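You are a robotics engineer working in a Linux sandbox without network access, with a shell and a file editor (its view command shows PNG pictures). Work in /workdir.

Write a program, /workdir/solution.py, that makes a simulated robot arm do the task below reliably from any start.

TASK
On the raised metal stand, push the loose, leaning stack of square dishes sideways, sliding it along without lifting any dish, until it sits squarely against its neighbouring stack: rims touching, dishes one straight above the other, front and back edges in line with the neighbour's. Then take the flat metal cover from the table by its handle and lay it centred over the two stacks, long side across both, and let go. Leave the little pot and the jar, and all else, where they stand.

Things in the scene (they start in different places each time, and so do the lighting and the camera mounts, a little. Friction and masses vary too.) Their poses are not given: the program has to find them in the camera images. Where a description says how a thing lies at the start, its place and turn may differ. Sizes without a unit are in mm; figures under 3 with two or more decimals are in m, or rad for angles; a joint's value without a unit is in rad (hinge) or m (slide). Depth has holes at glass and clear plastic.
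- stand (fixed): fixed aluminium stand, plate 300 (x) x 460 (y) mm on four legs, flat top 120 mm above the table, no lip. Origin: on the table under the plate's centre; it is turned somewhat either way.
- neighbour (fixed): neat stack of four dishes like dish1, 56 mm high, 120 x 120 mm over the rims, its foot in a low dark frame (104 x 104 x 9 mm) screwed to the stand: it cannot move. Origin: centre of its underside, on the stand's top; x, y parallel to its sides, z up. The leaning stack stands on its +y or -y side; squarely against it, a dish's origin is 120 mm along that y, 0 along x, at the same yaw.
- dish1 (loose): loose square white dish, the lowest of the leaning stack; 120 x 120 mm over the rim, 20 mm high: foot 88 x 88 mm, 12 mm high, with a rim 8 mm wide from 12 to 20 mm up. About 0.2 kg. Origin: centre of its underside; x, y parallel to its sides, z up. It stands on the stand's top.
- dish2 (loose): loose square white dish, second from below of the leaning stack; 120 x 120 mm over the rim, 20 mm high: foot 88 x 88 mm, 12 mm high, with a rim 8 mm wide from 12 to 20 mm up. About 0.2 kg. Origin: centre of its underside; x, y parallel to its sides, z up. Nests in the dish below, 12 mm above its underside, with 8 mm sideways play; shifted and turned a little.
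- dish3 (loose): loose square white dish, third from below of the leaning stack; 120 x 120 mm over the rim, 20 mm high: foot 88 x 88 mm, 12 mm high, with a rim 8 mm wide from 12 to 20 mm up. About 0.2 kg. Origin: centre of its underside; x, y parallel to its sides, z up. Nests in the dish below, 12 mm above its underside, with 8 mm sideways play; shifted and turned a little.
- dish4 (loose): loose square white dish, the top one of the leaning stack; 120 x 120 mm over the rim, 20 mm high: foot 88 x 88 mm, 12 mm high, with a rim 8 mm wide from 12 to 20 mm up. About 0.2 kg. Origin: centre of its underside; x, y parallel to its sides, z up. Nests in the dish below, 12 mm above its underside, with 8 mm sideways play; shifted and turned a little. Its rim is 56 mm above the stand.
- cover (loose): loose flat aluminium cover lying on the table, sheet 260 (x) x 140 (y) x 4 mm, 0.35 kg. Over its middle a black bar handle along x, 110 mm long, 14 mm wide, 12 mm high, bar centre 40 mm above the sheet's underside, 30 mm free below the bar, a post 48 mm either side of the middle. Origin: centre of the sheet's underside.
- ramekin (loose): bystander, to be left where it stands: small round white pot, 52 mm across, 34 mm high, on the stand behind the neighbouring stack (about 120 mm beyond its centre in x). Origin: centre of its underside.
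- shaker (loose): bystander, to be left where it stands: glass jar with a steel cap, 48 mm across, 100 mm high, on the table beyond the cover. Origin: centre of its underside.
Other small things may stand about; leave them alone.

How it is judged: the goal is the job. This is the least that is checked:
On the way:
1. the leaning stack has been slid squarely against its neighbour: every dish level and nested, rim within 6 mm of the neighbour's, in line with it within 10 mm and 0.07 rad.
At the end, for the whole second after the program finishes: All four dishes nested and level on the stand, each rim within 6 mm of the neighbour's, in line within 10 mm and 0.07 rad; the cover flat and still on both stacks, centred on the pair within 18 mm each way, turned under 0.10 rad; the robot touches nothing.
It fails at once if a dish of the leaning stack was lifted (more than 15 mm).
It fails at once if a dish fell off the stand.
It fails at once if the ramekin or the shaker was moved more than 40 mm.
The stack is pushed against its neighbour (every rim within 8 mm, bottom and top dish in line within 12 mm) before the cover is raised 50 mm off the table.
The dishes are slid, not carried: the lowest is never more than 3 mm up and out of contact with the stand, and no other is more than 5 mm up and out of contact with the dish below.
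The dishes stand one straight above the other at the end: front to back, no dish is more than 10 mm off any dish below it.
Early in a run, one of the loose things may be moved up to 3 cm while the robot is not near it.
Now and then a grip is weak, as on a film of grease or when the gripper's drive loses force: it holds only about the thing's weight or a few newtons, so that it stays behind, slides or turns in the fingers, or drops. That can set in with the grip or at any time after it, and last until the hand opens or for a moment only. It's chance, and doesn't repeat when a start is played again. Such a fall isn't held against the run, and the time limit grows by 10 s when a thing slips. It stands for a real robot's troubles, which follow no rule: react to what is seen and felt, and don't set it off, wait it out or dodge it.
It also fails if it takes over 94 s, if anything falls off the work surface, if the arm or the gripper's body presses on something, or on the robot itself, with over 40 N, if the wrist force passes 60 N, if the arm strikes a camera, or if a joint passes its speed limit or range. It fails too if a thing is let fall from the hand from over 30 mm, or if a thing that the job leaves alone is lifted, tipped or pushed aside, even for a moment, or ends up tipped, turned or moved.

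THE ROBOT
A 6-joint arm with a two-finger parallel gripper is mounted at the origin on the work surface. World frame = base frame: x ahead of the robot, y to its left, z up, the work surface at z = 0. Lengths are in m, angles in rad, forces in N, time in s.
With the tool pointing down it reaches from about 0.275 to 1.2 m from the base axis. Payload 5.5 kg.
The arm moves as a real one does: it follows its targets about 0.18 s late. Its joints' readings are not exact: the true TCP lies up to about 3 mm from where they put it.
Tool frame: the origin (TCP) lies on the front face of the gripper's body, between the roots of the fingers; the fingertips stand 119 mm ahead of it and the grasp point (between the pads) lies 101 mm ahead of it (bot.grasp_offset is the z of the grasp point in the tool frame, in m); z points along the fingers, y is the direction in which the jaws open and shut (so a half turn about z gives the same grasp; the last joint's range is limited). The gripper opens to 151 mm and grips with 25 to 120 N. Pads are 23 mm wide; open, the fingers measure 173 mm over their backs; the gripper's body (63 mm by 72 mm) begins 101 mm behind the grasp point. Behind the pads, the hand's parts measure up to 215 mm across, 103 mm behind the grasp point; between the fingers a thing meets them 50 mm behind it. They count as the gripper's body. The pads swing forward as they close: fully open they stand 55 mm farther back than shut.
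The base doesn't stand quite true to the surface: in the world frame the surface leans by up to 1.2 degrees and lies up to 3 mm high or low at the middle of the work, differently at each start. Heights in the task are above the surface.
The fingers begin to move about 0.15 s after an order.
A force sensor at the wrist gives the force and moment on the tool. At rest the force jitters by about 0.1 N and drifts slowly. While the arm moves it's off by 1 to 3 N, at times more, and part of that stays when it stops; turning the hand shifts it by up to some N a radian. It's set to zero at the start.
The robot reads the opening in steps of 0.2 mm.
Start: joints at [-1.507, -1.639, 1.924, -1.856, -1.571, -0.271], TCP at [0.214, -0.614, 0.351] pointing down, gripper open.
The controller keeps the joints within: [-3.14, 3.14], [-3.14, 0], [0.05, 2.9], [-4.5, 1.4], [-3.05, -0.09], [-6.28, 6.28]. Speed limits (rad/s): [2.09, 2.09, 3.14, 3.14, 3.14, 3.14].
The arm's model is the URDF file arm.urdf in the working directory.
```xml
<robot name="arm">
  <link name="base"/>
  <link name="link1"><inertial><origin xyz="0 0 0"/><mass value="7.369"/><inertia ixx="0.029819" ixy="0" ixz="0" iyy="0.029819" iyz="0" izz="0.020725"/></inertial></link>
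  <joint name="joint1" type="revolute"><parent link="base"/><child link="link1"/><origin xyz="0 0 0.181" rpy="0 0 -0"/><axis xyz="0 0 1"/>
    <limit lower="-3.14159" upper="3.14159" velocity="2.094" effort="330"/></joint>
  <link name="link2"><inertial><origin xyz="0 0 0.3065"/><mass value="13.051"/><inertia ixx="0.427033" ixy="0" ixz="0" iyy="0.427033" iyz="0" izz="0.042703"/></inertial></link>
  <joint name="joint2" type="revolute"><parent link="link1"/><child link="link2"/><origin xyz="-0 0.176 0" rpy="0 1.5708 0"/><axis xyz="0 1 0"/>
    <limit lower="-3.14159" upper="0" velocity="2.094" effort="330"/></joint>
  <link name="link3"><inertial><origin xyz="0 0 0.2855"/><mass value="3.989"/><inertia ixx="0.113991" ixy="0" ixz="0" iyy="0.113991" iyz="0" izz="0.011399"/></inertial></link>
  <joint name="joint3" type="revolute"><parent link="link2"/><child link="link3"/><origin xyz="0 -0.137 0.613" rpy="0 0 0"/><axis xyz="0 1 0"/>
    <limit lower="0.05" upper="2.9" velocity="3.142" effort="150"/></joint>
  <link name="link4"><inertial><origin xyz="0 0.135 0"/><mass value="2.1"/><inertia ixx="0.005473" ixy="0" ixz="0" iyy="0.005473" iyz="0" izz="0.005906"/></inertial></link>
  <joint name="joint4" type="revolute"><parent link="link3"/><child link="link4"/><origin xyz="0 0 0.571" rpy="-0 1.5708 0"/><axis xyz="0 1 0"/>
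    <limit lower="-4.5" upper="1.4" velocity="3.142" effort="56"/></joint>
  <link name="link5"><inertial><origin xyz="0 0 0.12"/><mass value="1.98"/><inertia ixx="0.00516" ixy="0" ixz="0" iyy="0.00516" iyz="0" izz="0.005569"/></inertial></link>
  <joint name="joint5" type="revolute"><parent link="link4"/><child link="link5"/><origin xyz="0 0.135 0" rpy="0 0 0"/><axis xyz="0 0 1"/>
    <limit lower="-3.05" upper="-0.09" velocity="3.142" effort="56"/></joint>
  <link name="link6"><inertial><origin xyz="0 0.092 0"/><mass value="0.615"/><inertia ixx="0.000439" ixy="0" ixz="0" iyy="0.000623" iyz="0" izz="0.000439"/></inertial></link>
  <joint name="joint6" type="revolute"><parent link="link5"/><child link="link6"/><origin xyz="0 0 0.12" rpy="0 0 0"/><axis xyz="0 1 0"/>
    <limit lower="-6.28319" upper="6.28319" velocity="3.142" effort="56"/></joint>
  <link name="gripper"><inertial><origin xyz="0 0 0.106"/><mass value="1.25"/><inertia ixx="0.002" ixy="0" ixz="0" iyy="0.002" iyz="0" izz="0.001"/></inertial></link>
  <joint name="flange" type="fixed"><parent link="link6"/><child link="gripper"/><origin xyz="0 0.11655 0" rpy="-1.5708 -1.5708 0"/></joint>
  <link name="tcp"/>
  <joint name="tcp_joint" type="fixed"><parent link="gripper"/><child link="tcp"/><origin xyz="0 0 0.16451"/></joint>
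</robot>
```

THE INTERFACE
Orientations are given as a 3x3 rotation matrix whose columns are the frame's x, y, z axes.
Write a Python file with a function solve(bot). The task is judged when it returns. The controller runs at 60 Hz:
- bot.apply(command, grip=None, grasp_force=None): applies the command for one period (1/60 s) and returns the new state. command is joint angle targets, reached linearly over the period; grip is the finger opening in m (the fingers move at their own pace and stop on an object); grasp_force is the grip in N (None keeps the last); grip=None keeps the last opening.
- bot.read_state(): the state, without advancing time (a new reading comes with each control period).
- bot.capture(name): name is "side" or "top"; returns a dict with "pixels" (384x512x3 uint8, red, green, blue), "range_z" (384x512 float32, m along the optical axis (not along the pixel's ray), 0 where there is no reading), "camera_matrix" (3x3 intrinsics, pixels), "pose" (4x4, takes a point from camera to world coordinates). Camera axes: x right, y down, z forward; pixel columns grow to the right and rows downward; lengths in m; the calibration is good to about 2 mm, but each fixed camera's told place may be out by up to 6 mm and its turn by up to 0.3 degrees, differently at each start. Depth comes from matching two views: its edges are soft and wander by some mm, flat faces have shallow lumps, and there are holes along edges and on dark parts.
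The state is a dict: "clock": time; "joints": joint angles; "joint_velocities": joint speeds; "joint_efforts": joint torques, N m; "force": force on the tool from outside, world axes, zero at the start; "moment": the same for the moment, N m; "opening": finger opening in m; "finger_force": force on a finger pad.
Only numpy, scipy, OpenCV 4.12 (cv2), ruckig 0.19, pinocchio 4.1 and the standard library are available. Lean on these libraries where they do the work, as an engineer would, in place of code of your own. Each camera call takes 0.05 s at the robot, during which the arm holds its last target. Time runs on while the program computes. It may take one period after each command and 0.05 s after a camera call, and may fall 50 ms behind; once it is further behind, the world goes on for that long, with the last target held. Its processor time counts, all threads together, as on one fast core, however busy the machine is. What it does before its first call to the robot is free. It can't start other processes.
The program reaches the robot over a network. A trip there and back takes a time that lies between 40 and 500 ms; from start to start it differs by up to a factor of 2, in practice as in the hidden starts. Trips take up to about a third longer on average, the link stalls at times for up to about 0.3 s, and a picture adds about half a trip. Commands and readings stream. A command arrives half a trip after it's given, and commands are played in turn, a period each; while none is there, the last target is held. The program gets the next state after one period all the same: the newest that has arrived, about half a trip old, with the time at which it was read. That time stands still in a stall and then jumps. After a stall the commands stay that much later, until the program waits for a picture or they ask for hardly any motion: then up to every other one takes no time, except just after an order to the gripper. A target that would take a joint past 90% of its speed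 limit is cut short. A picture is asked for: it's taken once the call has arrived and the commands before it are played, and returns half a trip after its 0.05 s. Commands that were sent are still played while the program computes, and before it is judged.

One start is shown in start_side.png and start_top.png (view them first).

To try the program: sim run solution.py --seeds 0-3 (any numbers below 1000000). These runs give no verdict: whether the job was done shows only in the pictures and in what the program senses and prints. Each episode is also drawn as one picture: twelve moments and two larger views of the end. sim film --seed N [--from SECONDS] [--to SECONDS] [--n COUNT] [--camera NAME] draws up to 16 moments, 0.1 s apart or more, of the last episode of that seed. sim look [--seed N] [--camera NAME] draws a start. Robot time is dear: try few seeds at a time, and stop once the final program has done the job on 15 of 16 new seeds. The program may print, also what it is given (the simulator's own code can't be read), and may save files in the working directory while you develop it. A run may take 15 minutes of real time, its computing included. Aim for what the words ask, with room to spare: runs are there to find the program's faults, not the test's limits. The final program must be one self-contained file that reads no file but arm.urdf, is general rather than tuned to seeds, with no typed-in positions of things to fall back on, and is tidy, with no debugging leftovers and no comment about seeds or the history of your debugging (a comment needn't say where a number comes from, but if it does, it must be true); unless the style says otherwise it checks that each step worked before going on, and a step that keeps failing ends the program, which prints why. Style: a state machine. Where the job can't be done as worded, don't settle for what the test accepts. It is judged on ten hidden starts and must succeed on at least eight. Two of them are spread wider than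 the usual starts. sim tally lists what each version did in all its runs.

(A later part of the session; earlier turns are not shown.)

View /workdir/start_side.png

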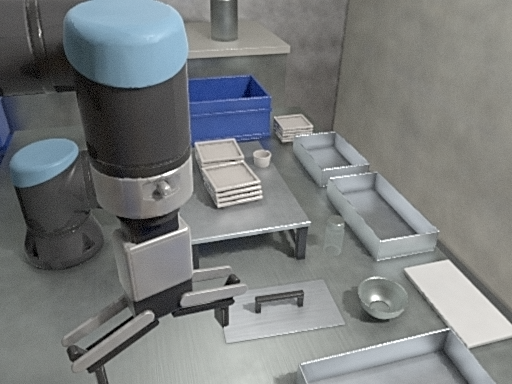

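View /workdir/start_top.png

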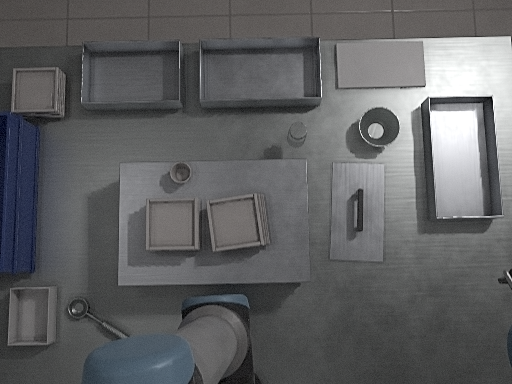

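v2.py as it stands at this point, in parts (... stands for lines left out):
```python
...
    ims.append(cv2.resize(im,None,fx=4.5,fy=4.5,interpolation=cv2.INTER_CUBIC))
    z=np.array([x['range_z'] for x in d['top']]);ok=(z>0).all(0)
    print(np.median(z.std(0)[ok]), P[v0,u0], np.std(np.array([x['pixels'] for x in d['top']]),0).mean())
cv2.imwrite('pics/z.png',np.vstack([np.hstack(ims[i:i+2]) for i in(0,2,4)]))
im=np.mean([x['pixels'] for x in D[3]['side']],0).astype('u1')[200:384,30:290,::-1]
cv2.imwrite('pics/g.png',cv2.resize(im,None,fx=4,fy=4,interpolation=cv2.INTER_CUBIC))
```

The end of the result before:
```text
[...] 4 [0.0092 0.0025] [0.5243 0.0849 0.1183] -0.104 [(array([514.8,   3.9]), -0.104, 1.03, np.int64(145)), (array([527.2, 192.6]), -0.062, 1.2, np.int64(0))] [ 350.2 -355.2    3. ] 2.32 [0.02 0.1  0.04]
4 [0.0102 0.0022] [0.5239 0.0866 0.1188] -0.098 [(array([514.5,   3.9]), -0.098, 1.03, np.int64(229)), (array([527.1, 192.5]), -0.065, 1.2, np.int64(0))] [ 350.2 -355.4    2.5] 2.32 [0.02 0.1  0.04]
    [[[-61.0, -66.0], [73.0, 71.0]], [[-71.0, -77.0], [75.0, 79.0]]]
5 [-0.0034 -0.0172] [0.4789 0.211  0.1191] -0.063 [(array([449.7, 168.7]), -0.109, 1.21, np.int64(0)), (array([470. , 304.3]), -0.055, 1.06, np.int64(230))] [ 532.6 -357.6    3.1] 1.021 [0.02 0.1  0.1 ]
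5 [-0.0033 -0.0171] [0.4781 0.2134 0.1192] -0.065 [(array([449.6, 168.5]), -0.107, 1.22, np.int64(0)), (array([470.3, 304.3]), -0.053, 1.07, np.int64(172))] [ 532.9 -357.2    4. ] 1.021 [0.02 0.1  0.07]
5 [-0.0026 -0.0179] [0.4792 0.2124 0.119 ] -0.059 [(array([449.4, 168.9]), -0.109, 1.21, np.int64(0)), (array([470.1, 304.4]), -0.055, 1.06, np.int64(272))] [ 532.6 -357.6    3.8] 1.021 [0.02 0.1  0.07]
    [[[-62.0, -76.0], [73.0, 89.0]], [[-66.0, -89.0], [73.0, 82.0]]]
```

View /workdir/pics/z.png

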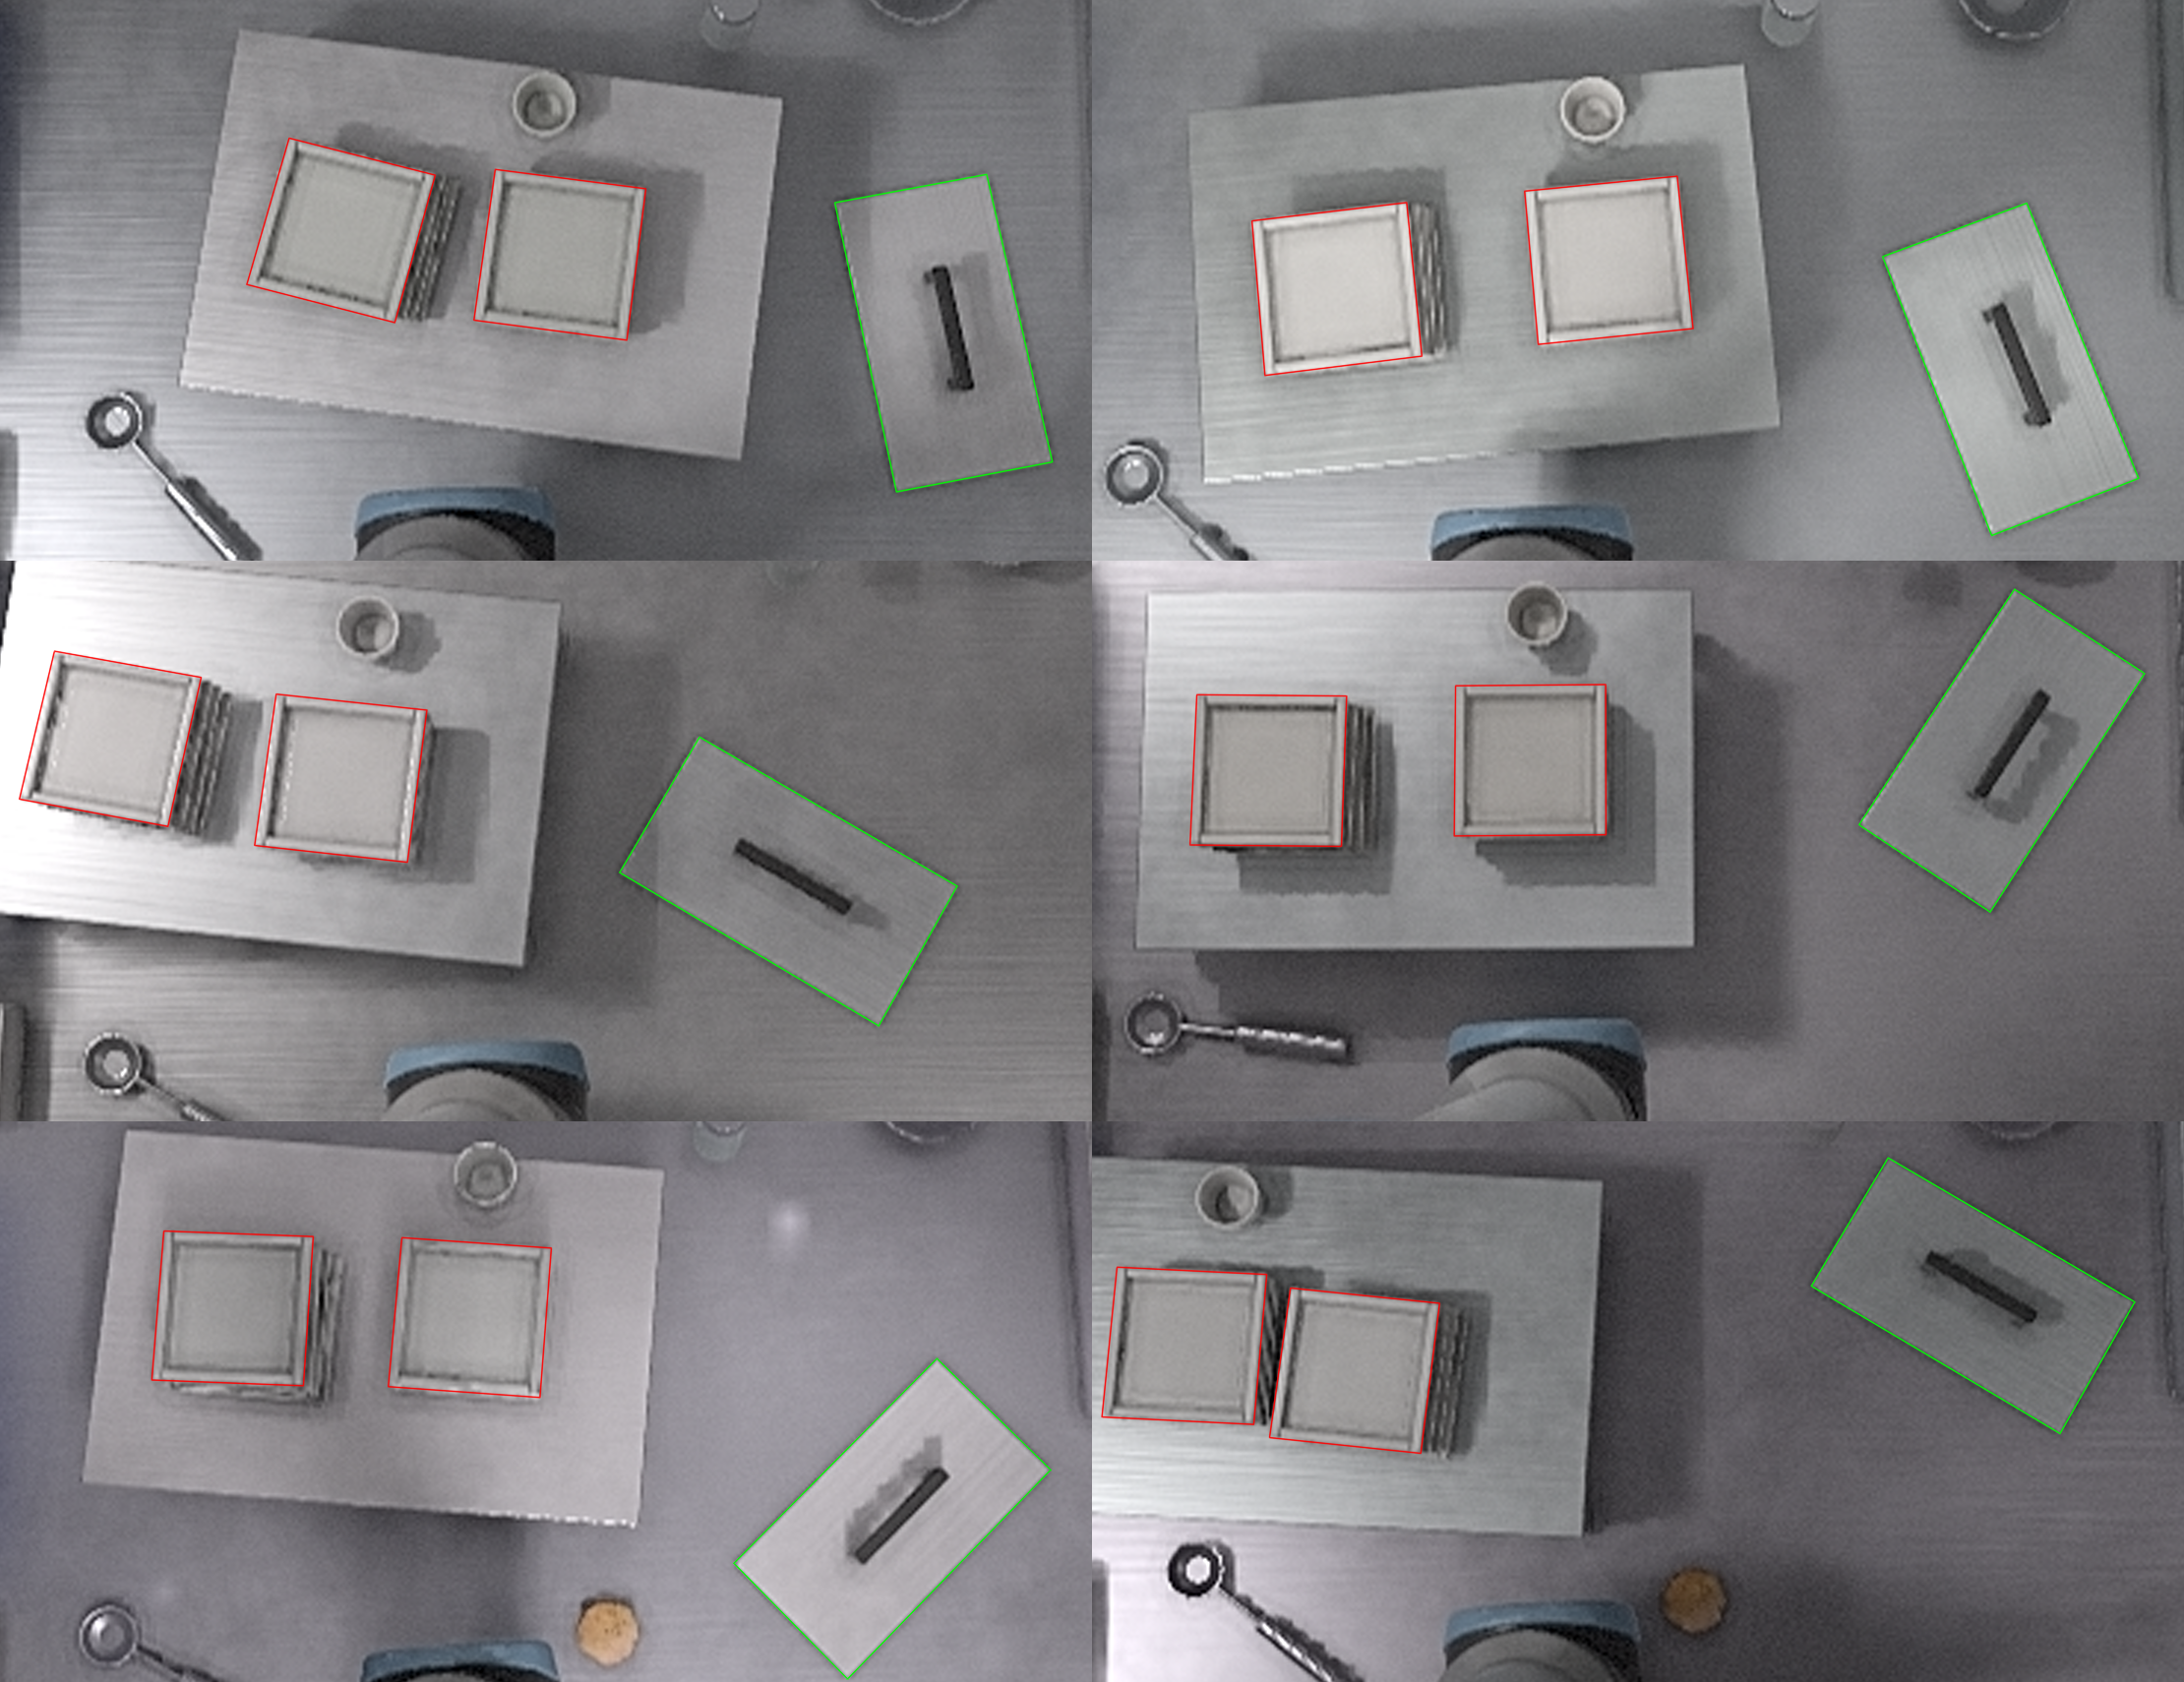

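```bash
cd /workdir; cat > part2.py <<'E'


# ---------------------------------------------------------------- moving

def finger_reach(opening):
    """How far the fingertips stand ahead of the TCP; they swing back as they open."""
    shut = -0.026
    sine = shut + opening / (2 * FINGER_LINK)
    return FINGER_REACH - FINGER_LINK * (np.sqrt(1 - shut**2) - np.sqrt(1 - sine**2))


def profile(start, goal, speed, acceleration):
    """Jerk-limited motion from rest to rest, one row per control period."""
    n = len(start)
    request, motion = ruckig.InputParameter(n), ruckig.Trajectory(n)
    request.current_position, request.target_position = list(start), list(goal)
    request.max_velocity, request.max_acceleration = [speed] * n, [acceleration] * n
    request.max_jerk = [8 * acceleration] * n
    request.synchronization = ruckig.Synchronization.Phase
    ruckig.Ruckig(n).calculate(request, motion)
    return [np.array(motion.at_time(min(t, motion.duration))[0])
            for t in np.arange(DT, motion.duration + 1.5 * DT, DT)]


class Arm:
    """Moves the point between the fingertips, in the table frame."""

    BUMP_FORCE = 14.0

    def __init__(self, bot):
        self.model = pin.buildModelFromUrdf("arm.urdf")
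        self.data = self.model.createData()
        self.tcp = self.model.getFrameId("tcp")
        self.bot = bot
        self.state = bot.read_state()
        self.q = np.array(self.state["joints"])
        self.opening = self.state["opening"]
        self.table = Pose(np.zeros(3), np.eye(3))
        self.rest_force = self.state["force"]
        self.watch = None  # an extra check, called every period

    def pose(self, q):
        pin.framesForwardKinematics(self.model, self.data, np.asarray(q))
        tcp = self.data.oMf[self.tcp]
        tip = tcp.translation + tcp.rotation[:, 2] * finger_reach(self.opening)
        return Pose(self.table.local(tip), self.table.R.T @ tcp.rotation)

    @property
    def target(self):
        return self.pose(self.q)

    @property
    def actual(self):
        return self.pose(self.state["joints"])

    @property
    def load(self):
        """Force on the hand since it last came to rest."""
        return np.linalg.norm(self.state["force"] - self.rest_force)

    def joints_for(self, pose):
        R = self.table.R @ pose.R
        p = self.table.at(*pose.p) - R[:, 2] * finger_reach(self.opening)
        q = self.q.copy()
        for _ in range(100):
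            J = pin.computeFrameJacobian(self.model, self.data, q, self.tcp, pin.LOCAL_WORLD_ALIGNED)
            tcp = pin.updateFramePlacement(self.model, self.data, self.tcp)
            error = np.r_[p - tcp.translation, pin.log3(R @ tcp.rotation.T)]
            if np.abs(error).max() < 1e-6:
                break
            step = np.linalg.solve(J, error)
            q += step * min(1, 0.2 / np.abs(step).max())
        else:
            raise StepFailed("a pose is out of reach")
        if np.any(q < self.model.lowerPositionLimit) or np.any(q > self.model.upperPositionLimit):
            raise StepFailed("a pose is outside the joints' range")
        return q

    def hand_down(self, R):
        """Fingers along -z of the frame R and jaws along its x, with the least turn of the wrist."""
        jaws = R[:, 0] if R[:, 0] @ self.target.R[:, 1] > 0 else -R[:, 0]
        return np.c_[np.cross(jaws, -R[:, 2]), jaws, -R[:, 2]]

    def send(self, q, **gripper):
        self.q = q
        self.state = self.bot.apply(q, **gripper)
        if self.watch:
            self.watch()

    def grip(self, opening, force=25):
        self.opening = opening
        self.send(self.q, grip=opening, grasp_force=force)

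    def wait(self, seconds):
        end = self.state["clock"] + seconds
        while self.state["clock"] < end:
            self.send(self.q)

    def wait_for(self, condition, seconds):
        end = self.state["clock"] + seconds
        while not condition():
            if self.state["clock"] > end:
                return False
            self.send(self.q)
        return True

    def back_off(self, direction, distance):
        self.send(self.joints_for(Pose(self.actual.p - direction * distance, self.target.R)))

    def stop_on_bump(self):
        if self.load > self.BUMP_FORCE:
            push = self.table.R.T @ (self.state["force"] - self.rest_force)
            way = self.target.p - self.actual.p
            way = way if np.linalg.norm(way) > 0.001 else -push
            self.back_off(way / np.linalg.norm(way), 0.005)
            self.wait(0.5)
            raise StepFailed("the hand ran into something")

    def settle(self, within=0.0005):
        def arrived():
            self.stop_on_bump()
            return np.linalg.norm(self.actual.p - self.target.p) < within

        if not self.wait_for(arrived, 2.5):
            raise StepFailed("the arm does not reach its target")
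        self.rest_force = self.state["force"]

    def fingers_settle(self, within=0.002):
        if not self.wait_for(lambda: abs(self.state["opening"] - self.opening) < within, 2.0):
            raise StepFailed("the fingers do not reach their opening")

    def swing(self, q, speed=1.5, acceleration=3.5):
        """Free move in joint space."""
        for row in profile(self.q, q, speed, acceleration):
            self.send(row)
            self.stop_on_bump()

    def line(self, p, R=None, speed=0.3, acceleration=1.2):
        """Free move along a straight line, turning evenly on the way."""
        start = self.target
        spin = np.zeros(3) if R is None else pin.log3(R @ start.R.T)
        length = max(np.linalg.norm(p - start.p), 0.2 * np.linalg.norm(spin), 1e-6)
        for (s,) in profile([0], [length], speed, acceleration):
            s /= length
            self.send(self.joints_for(Pose(start.p + s * (p - start.p), pin.exp3(s * spin) @ start.R)))
            self.stop_on_bump()

    def creep(self, p, speed, force, back=0.002):
        """Go towards p until the load reaches `force`; returns where that was, or None.

        The target never leads the hand by much, so a stall of the link cannot
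        drive the hand deep into a contact.
        """
        start = self.target
        length = np.linalg.norm(p - start.p)
        direction = (p - start.p) / max(length, 1e-9)
        s = 0.0
        while s < length:
            lead = s - (self.actual.p - start.p) @ direction
            if lead < 0.3 * speed + 0.0001:
                s = min(length, s + speed * DT)
            self.send(self.joints_for(Pose(start.p + s * direction, start.R)))
            if self.load > force:
                contact = self.actual.p
                self.back_off(direction, back)
                self.wait_for(lambda: (self.actual.p - contact) @ direction < -back / 2, 1.0)
                return contact
        return None

    def close_level(self, opening, rate=0.03):
        """Narrow the jaws while the arm makes up for their swing, so the tips keep their height."""
        tips = self.target
        while self.opening > opening:
            slope = (finger_reach(self.opening - 1e-4) - finger_reach(self.opening)) / 1e-4
            self.opening = max(opening, self.opening - rate * DT / np.hypot(1, 1.5 * slope))
            self.send(self.joints_for(tips), grip=self.opening)
            self.stop_on_bump()


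# ---------------------------------------------------------------- the job

TRAVEL_HEIGHT = 0.35    # of the TCP
PUSH_OPENING = 0.08
PUSH_TIP_HEIGHT = 0.014  # above the stand: the pads then meet all four rims
CAGE_TIP_HEIGHT = 0.017  # as low as the finger links allow over the top rim
FULL_OPENING = 0.150
GRASP_DEPTH = 0.028     # of the fingertips below the top of the bar
CARRY_CLEARANCE = 0.035
MAX_FAILURES = 3        # of any one state


class Job:
    """The state machine: each state is a method that returns the next state."""

    def __init__(self, bot):
        self.bot = bot
        self.arm = Arm(bot)
        self.lookout = self.arm.q.copy()
        self.table = None     # the table frame, as the top camera sees it
        self.view = None
        self.neighbour = None  # on the stand under the fixed stack
        self.side = 0         # of the loose stack along the neighbour's y
        self.loose = None     # top rim of the loose stack
        self.pushed = self.squared = False
        self.rounds = 0
        self.cover = None

    def run(self):
        recovery = {self.push: self.inspect_stack, self.square: self.inspect_stack,
                    self.seat: self.inspect_stack, self.pick_cover: self.inspect_cover,
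                    self.carry_cover: self.inspect_cover, self.lay_cover: self.inspect_cover}
        failures = {}
        state = self.survey
        while state:
            try:
                state = state()
            except StepFailed as why:
                self.say(f"{state.__name__} failed: {why}")
                self.arm.watch = None
                failures[state] = failures.get(state, 0) + 1
                if failures[state] >= MAX_FAILURES:
                    self.say("giving up")
                    return
                state = recovery.get(state, state)

    def say(self, text):
        print(f"[{self.arm.state['clock']:5.1f} s] {text}")

    # Shared moves.

    def rise(self):
        tips = self.arm.target.p
        height = TRAVEL_HEIGHT - finger_reach(self.arm.opening)
        if tips[2] < height - 0.005:
            self.arm.line(np.r_[tips[:2], height])
            self.arm.settle(0.02)

    def approach(self, p, R, opening):
        """Travel above the things and come down to p, the jaws along x of R."""
        arm = self.arm
        self.rise()
        arm.grip(opening)
        above = np.r_[p[:2], max(TRAVEL_HEIGHT - finger_reach(opening), p[2] + 0.03)]
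        arm.swing(arm.joints_for(Pose(above, arm.hand_down(R))))
        arm.fingers_settle()
        arm.settle(0.003)
        arm.line(p, speed=0.2, acceleration=0.8)
        arm.settle()

    def look(self):
        """Take the arm out of the top camera's way and take a picture."""
        self.rise()
        self.arm.swing(np.r_[self.lookout[:5], self.arm.q[5]])
        self.arm.settle(0.03)
        shot = self.bot.capture("top")
        if self.table is None:
            self.table = self.arm.table = find_table(shot)
        self.view = View(shot, self.table)

    def push_home(self, x, start):
        """Push the stack along with the sides of both fingers, from (x, start) to the neighbour."""
        arm, frame, side = self.arm, self.neighbour, self.side
        end = 1.5 * DISH + PAD_WIDTH / 2
        self.approach(frame.at(x, side * start, PUSH_TIP_HEIGHT), frame.R, PUSH_OPENING)
        contact = None
        for short, speed in ((0.025, 0.025), (0.005, 0.012), (-0.005, 0.004)):
            if contact is None and end + short < start:
                goal = frame.at(x, side * (end + short), PUSH_TIP_HEIGHT)
                contact = arm.creep(goal, speed, force=13, back=0.005)
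        if contact is None:
            raise StepFailed("the stack did not meet its neighbour")
        gap = side * frame.local(contact)[1] - end
        self.say(f"pushed until it stopped, {gap * 1000:.1f} mm short of rim to rim")
        arm.settle(0.001)
        return gap

    # States.

    def survey(self):
        """Find the two stacks; the fixed one has the little pot behind it."""
        self.look()
        self.stand = find_stand(self.view)
        rims = find_stacks(self.view, self.stand)
        evidence = [pot_evidence(self.view, rim) for rim in rims]
        if max(evidence) < 2 * min(evidence) + 20:
            raise StepFailed("cannot tell which stack is the fixed one")
        fixed = int(np.argmax(evidence))
        self.side = 1 if fixed == 0 else -1
        self.neighbour = Pose(rims[fixed].at(0, 0, -STACK_HEIGHT), rims[fixed].R)
        return self.calibrate

    def calibrate(self):
        """Touch the floor and two walls of the fixed stack's top dish, to tie camera to arm."""
        arm, frame = self.arm, self.neighbour
        doubt = 0.014
        wall = DISH / 2 - RIM
        expected = np.array([wall - FINGER_THICKNESS, self.side * (wall - PAD_WIDTH / 2),
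                             STACK_HEIGHT - RIM])
        directions = np.array([X, self.side * Y, -Z])
        self.approach(frame.at(*(expected - doubt * directions.sum(0))), frame.R, 0.0)
        error = np.zeros(3)
        for axis, speed, back in ((2, 0.0035, 0.003), (0, 0.006, 0.003), (1, 0.006, 0.003)):
            goal = arm.target.p + frame.R @ directions[axis] * 2.2 * doubt
            contact = arm.creep(goal, speed, force=3.5, back=back)
            if contact is None:
                raise StepFailed("the fingers did not find the fixed stack")
            error[axis] = frame.local(contact)[axis] - expected[axis]
            arm.settle()
        arm.table = Pose(arm.table.at(*(frame.R @ error)), arm.table.R)
        self.say(f"camera and arm differ by {np.round(error * 1000, 1)} mm")
        return self.inspect_stack

    def inspect_stack(self):
        """See where the loose stack stands and choose what it needs next."""
        self.look()
        rims = find_stacks(self.view, self.stand)
        fixed, self.loose = rims[::self.side]
        x, y, _ = self.neighbour.local(self.loose.p)
        gap, twist = self.side * y - DISH, self.loose.yaw - self.neighbour.yaw
        self.say(f"top dish: gap {gap * 1000:.1f} mm, {x * 1000:.1f} mm out of line, "
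                 f"turned {twist:.3f} rad")
        touching = self.pushed and abs(gap) < 0.003 and abs(twist) < 0.035
        if touching and self.squared and abs(x) < 0.004:
            return self.inspect_cover
        self.rounds += 1
        if self.rounds > 5:
            raise StepFailed("the stack does not stay in line")
        return self.square if self.pushed and gap < 0.01 and abs(twist) < 0.07 else self.push

    def push(self):
        """Slide the stack against its neighbour, which takes out its twist and sideways lean."""
        self.pushed = self.squared = False
        x = self.neighbour.local(self.loose.p)[0]
        low, high = stack_extent(self.view, self.loose, self.neighbour)
        far_edge = high[1] if self.side > 0 else -low[1]
        self.push_home(x, far_edge + 0.005 + PAD_WIDTH / 2)
        self.pushed = True
        return self.inspect_stack

    def square(self):
        """Cage front and back rims between the pads, without gripping, and slide them in line."""
        arm, frame = self.arm, self.neighbour
        self.squared = False
        x, y, _ = frame.local(self.loose.p)
        self.approach(frame.at(x, y, CAGE_TIP_HEIGHT), frame.R, FULL_OPENING)
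        arm.close_level(DISH + 0.0006)
        arm.fingers_settle()
        self.say(f"caged at {arm.state['opening'] * 1000:.1f} mm")
        arm.line(frame.at(0, y, CAGE_TIP_HEIGHT), speed=0.025, acceleration=0.1)
        arm.settle(0.0003)
        arm.grip(DISH + 0.015)
        arm.fingers_settle()
        return self.seat

    def seat(self):
        """Close whatever gap the squaring has left."""
        gap = self.push_home(0, 1.5 * DISH + PAD_WIDTH / 2 + 0.012)
        if gap > 0.003:
            raise StepFailed("the stack stops short of its neighbour")
        self.squared = True
        return self.inspect_stack

    def cover_goal(self):
        top = self.neighbour.at(0, self.side * DISH / 2, STACK_HEIGHT + COVER_THICKNESS)
        return Pose(top, self.neighbour.R @ turn(np.pi / 2))

    def inspect_cover(self):
        self.look()
        self.cover = find_cover(self.view)
        goal = self.cover_goal()
        offset = goal.local(self.cover.p)
        twist = wrap(self.cover.yaw - goal.yaw, np.pi)
        self.say(f"cover: {np.round(offset * 1000, 1)} mm from its place, turned {twist:.3f} rad")
        if np.abs(offset).max() < 0.008 and abs(twist) < 0.04 and self.cover.R[2, 2] > 0.999:
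            self.say("done")
            return None
        return self.pick_cover

    def check_grip(self):
        if abs(self.arm.state["opening"] - BAR_SIZE[1]) > 0.005:
            raise StepFailed("the handle is not between the fingers")

    def pick_cover(self):
        arm = self.arm
        tips = self.cover.at(0, 0, BAR_TOP - COVER_THICKNESS - GRASP_DEPTH)
        rise = finger_reach(BAR_SIZE[1]) - finger_reach(0.05)
        self.approach(tips + rise * self.cover.R[:, 2], self.cover.R @ turn(np.pi / 2), 0.05)
        arm.grip(0.0, force=60)
        arm.wait_for(lambda: arm.state["opening"] < BAR_SIZE[1] + 0.003, 2.0)
        arm.wait(0.3)
        self.check_grip()
        arm.watch = self.check_grip
        return self.carry_cover

    def carry_cover(self):
        arm = self.arm
        above = self.cover_goal().at(0, 0, BAR_TOP - COVER_THICKNESS - GRASP_DEPTH + CARRY_CLEARANCE)
        arm.line(np.r_[arm.target.p[:2], above[2]], speed=0.2, acceleration=0.6)
        arm.settle(0.002)
        self.bot.capture("top"), self.bot.capture("side")
        arm.line(above, arm.hand_down(self.neighbour.R), speed=0.3, acceleration=0.6)
        arm.settle(0.002)
        self.bot.capture("top"), self.bot.capture("side")
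        return self.lay_cover

    def lay_cover(self):
        arm = self.arm
        rest = arm.target.p - CARRY_CLEARANCE * Z
        arm.line(rest + 0.008 * Z, speed=0.06, acceleration=0.3)
        arm.settle()
        contact = arm.creep(rest - 0.012 * Z, 0.0035, force=4.5, back=0.001)
        if contact is None:
            raise StepFailed("the cover did not come down on the stacks")
        self.say(f"cover down at {(contact - rest)[2] * 1000:.1f} mm")
        arm.watch = None
        arm.grip(0.05)
        arm.fingers_settle()
        return self.inspect_cover


def solve(bot):
    Job(bot).run()
E
cat > wrap.py <<'E'


import pickle, traceback
class Proxy:
    def __init__(s,b): s.b=b;s.log=[];s.caps=[];s.grasp_offset=b.grasp_offset;s.t=0
    def read_state(s): return s.b.read_state()
    def apply(s,q,**k):
        r=s.b.apply(q,**k);s.log.append((np.array(q),k,r));s.t=r['clock'];return r
    def capture(s,n):
        c=s.b.capture(n);s.caps.append((s.t,n,c))
        if n=='top' and EXTRA: s.caps.append((s.t,'side',s.b.capture('side')))
        return c
EXTRA=True
def solve(bot):
    p=Proxy(bot);j=Job(p)
    try: j.run()
    finally:
        if p.caps:
            name='%d'%(abs(p.caps[0][2]['pose'][0,3])*1e6)
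            print('LOG',name)
            d=lambda P:None if P is None else (P.p,P.R)
            pickle.dump(dict(log=p.log,caps=p.caps,table=d(j.table),atable=d(j.arm.table),nb=d(j.neighbour),side=j.side),open(f'/workdir/data/r{name}.pkl','wb'))
E
cat part1.py part2.py > solution.py; cat solution.py wrap.py > dev.py; sim run dev.py --seeds 0
```

```text
seed 0: ran (59.44 s, 0.39 s of it while the program computed)
  peaks (forces smoothed over 0.04 s; joint_speed as a share of its limit): {'wrist_N': 14.1, 'joint_speed': 0.71}
  printed:
    [ 13.3 s] camera and arm differ by [-1.1 -0.8  0.7] mm
    [ 15.3 s] top dish: gap 53.1 mm, -3.0 mm out of line, turned -0.120 rad
    [ 24.9 s] pushed until it stopped, 2.7 mm short of rim to rim
    [ 27.5 s] top dish: gap -0.2 mm, 3.7 mm out of line, turned 0.000 rad
    [ 33.5 s] caged at 122.4 mm
    [ 39.7 s] pushed until it stopped, 2.6 mm short of rim to rim
    [ 42.1 s] top dish: gap -0.1 mm, 0.4 mm out of line, turned -0.004 rad
    [ 42.5 s] cover: [-416.5    2.1 -176.5] mm from its place, turned -1.256 rad
    [ 55.4 s] cover down at -0.4 mm
    [ 57.7 s] cover: [1.1 1.3 0.4] mm from its place, turned -0.007 rad
    [ 57.7 s] done
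    LOG 319974
seed 0 drawn, picture: /workdir/pics/film_9_0.png
1 run
```

View /workdir/pics/film_9_0.png

```bash
cd /workdir; cat > an.py <<'E'
import sys,pickle
from solution import *
class B:
    def read_state(s):return dict(joints=np.zeros(6),opening=0,force=np.zeros(3))
def load(n):
    o=pickle.load(open(f'data/r{n}.pkl','rb'));a=Arm(B());a.table=Pose(*o['atable']);nb=Pose(*o['nb']);rows=[]
    for q,k,s in o['log']:
        a.opening=s['opening'];p=a.pose(s['joints']);c=a.pose(q)
        rows.append(np.r_[s['clock'],nb.local(p.p)*1e3,nb.R.T@s['force'],s['opening']*1e3,s['finger_force'],nb.R.T@s['moment'],nb.local(c.p)*1e3])
    return o,np.array(rows)
def plot(r,name):
    W=1900;im=np.full((1000,W,3),255,'u1');T=r[-1,0]
    def pl(y,lo,hi,top,h,col):
        cv2.polylines(im,[np.c_[r[:,0]/T*W,top+h-(np.clip(y,lo,hi)-lo)/(hi-lo)*h].astype(np.int32)],False,col,1)
    for t in range(0,int(T),5):
        cv2.line(im,(int(t/T*W),0),(int(t/T*W),1000),(220,220,220));cv2.putText(im,str(t),(int(t/T*W),12),0,.4,0)
    for f in range(-20,21,5):cv2.line(im,(0,200-f*10),(W,200-f*10),(220,220,220))
    for i,c in enumerate(((0,0,255),(0,150,0),(255,0,0))):
        pl(r[:,4+i],-20,20,0,400,c);pl(r[:,1+i],-250,250,400,400,c)
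    pl(r[:,7],0,160,800,200,(0,0,0));pl(r[:,8],0,100,800,200,(255,0,255))
    cv2.imwrite(name,im)
if __name__=='__main__':
    o,r=load(sys.argv[1]);plot(r,'pics/plot.png')
    ims=[]
    for t,n,c in o['caps']:
        im=c['pixels'][...,::-1].copy();cv2.putText(im,'%.1f'%t,(5,20),0,.6,(0,255,0));ims.append(im)
    ims=ims[-12:]
    while len(ims)%4:ims.append(ims[0]*0)
    cv2.imwrite('pics/z.png',np.vstack([np.hstack(ims[i:i+4]) for i in range(0,len(ims),4)]))
    if len(sys.argv)>2:
        np.set_printoptions(suppress=True,linewidth=200,precision=2)
        print(r[(r[:,0]>float(sys.argv[2]))&(r[:,0]<float(sys.argv[3]))][::int(sys.argv[4])])
E
python3 an.py 319974 30.5 35 8
```

View /workdir/pics/plot.png

View /workdir/pics/z.png

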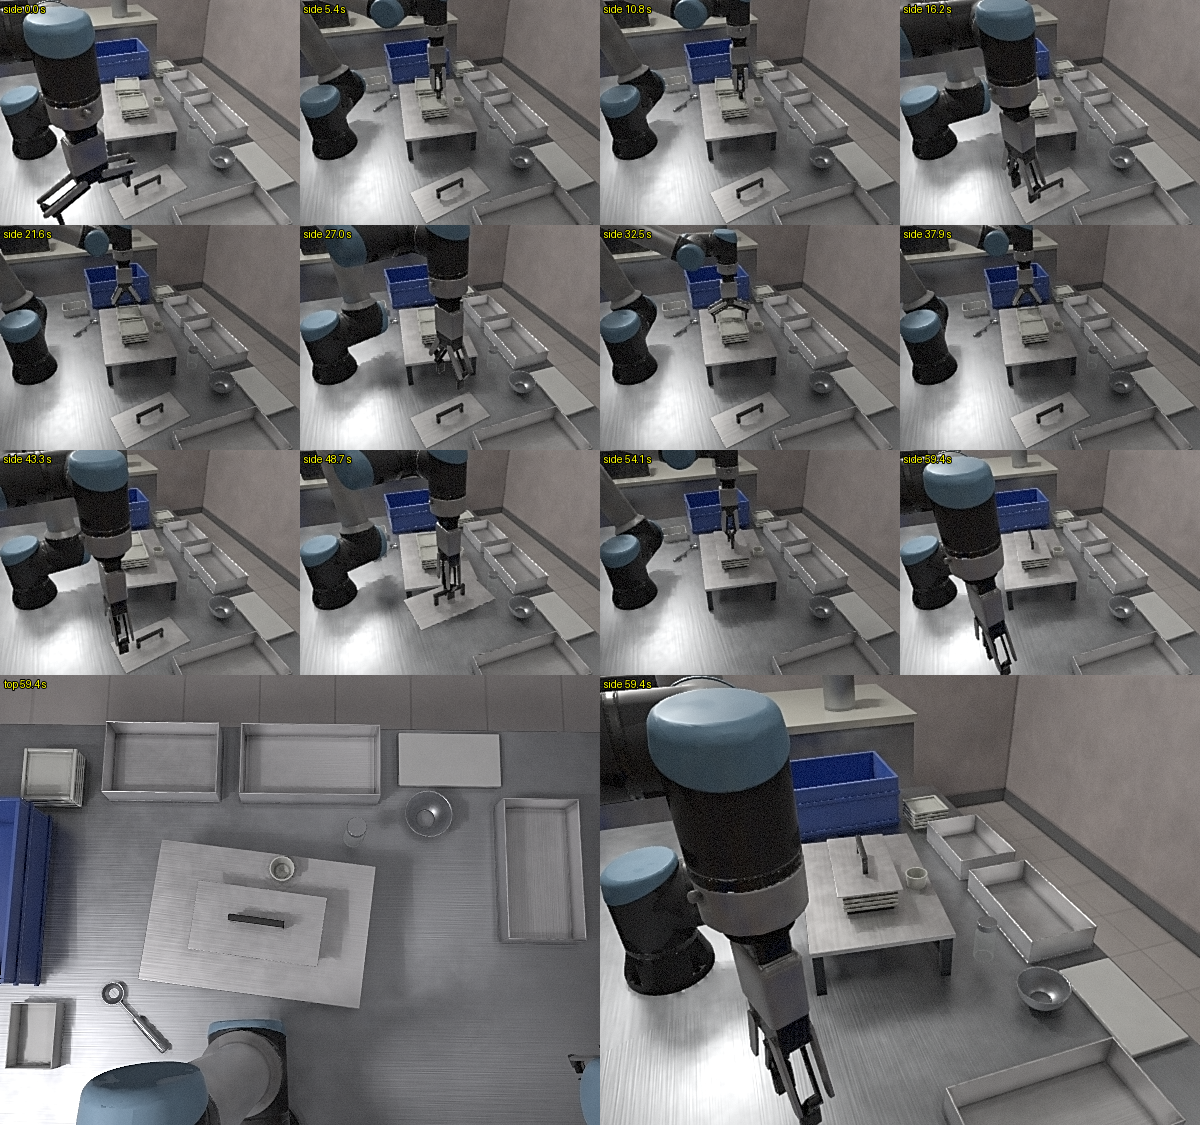

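```text
[[ 30.52   4.05 119.77 140.98   1.24  -0.66   1.87 150.02   0.    -0.04  -0.06   0.     3.75 119.84  69.51]
 [ 30.65   4.24 119.76 121.35   0.86  -0.44   0.37 150.02   0.    -0.03  -0.06  -0.     3.75 119.84  43.06]
 [ 30.78   4.29 119.76  96.48   1.1    0.83   0.09 150.02   0.    -0.04  -0.09   0.     3.75 119.84  23.38]
 [ 30.91   4.33 119.77  71.92   1.22  -0.71   0.32 150.02   0.    -0.05  -0.06  -0.01   3.75 119.84  17.16]
 [ 31.05   4.16 119.78  45.07   1.11   0.03  -1.01 150.02   0.    -0.04  -0.07   0.01   3.75 119.84  17.03]
 [ 31.18   3.76 119.84  27.33   1.17  -0.14  -0.97 150.02   0.    -0.04  -0.06   0.01   3.75 119.84  17.03]
 [ 31.32   3.61 119.86  19.86   1.49  -0.11  -0.44 150.02   0.    -0.03  -0.06  -0.01   3.75 119.84  17.03]
 [ 31.45   3.69 119.85  17.76   1.25  -0.31   0.24 150.02   0.    -0.04  -0.06  -0.     3.75 119.84  17.03]
 [ 31.58   3.73 119.83  17.22   1.07  -0.17   0.08 150.02   0.    -0.04  -0.06  -0.     3.75 119.84  18.55]
 [ 31.72   3.66 119.84  17.55   1.15   0.05  -0.06 150.02   0.    -0.03  -0.06  -0.     3.75 119.84  20.96]
 [ 31.82   3.7  119.85  16.91   1.57  -0.12   0.22 148.8    0.    -0.03  -0.07  -0.     3.75 119.84  21.45]
 [ 31.82   3.7  119.85  16.91   1.57  -0.12   0.22 148.8    0.    -0.03  -0.07  -0.     3.75 119.84  23.75]
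 [ 32.12   3.75 119.83  16.74   1.16  -0.05  -0.14 146.16   0.    -0.04  -0.06   0.01   3.75 119.84  22.43]
 [ 32.25   3.71 119.84  17.12   1.46  -0.16  -0.46 145.35   0.    -0.04  -0.06  -0.     3.75 119.84  23.63]
 [ 32.38   3.72 119.85  16.91   1.14  -0.19   0.03 143.52   0.    -0.03  -0.06   0.01   3.75 119.84  23.66]
 [ 32.52   3.73 119.84  16.84   1.14  -0.23  -0.42 141.29   0.    -0.04  -0.06  -0.     3.75 119.84  23.37]
 [ 32.65   3.74 119.84  16.65   1.48  -0.81   0.11 138.85   0.    -0.05  -0.08   0.     3.75 119.84  23.02]
 [ 32.78   3.74 119.84  16.8    1.06  -0.42   0.49 136.62   0.    -0.04  -0.05  -0.     3.75 119.84  22.98]
 [ 32.92   3.74 119.84  16.83   1.04  -0.36  -0.06 134.18   0.    -0.04  -0.06   0.     3.75 119.84  22.85]
 [ 33.05   3.77 119.82  16.82   1.28  -0.01   0.15 131.54   0.    -0.03  -0.07  -0.01   3.75 119.84  22.63]
 [ 33.17   3.74 119.84  16.71   1.75  -0.06   0.04 128.91   0.    -0.04  -0.08   0.     3.75 119.84  22.35]
 [ 33.31   3.75 119.84  16.69   1.59   0.17  -0.25 126.06   0.    -0.04  -0.08  -0.01   3.75 119.84  20.41]
 [ 33.45   3.78 119.82  16.86   1.17   0.16  -0.03 123.22   0.    -0.03  -0.07  -0.     3.75 119.84  18.59]
 [ 33.58   3.95 119.84  16.65   2.51   0.22  -1.91 120.58   2.28   0.08  -0.49  -0.     3.61 119.84  16.99]
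 [ 33.72   3.68 119.86  16.74   2.45  -0.05  -3.04 120.58   2.15  -0.05  -0.41  -0.     2.33 119.84  16.99]
 [ 33.85   3.59 119.84  16.76   2.12  -0.32  -3.31 120.58   2.06  -0.06  -0.38   0.     0.59 119.84  16.99]
 [ 33.98   3.21 119.86  16.81   2.35  -0.19  -3.37 120.58   2.05  -0.05  -0.39  -0.     0.   119.84  16.99]
 [ 34.11   2.07 119.87  16.8    2.09   0.08  -3.16 120.58   2.06  -0.03  -0.39  -0.01   0.   119.84  16.99]
 [ 34.25   0.68 119.88  16.8    2.03  -0.37  -3.17 120.58   2.03  -0.01  -0.35   0.01   0.   119.84  16.99]
 [ 34.38   0.06 119.88  16.77   2.4   -0.26  -3.19 120.58   2.03  -0.01  -0.37   0.01   0.   119.84  16.99]
 [ 34.52  -0.11 119.87  16.78   2.55  -0.19  -3.25 120.58   2.03  -0.    -0.38   0.01   0.   119.84  16.99]
 [ 34.65  -0.03 119.86  24.39   1.63  -0.3    0.36 131.75   0.    -0.03  -0.08  -0.     0.   119.84  24.43]
 [ 34.78   0.01 119.84  27.01   1.67  -0.17   0.23 135.     0.    -0.04  -0.07  -0.    -0.   119.84  28.61]
 [ 34.91  -0.08 119.84  27.36   1.39  -0.03  -0.35 135.     0.    -0.03  -0.07   0.01   0.   119.84  45.3 ]]
```

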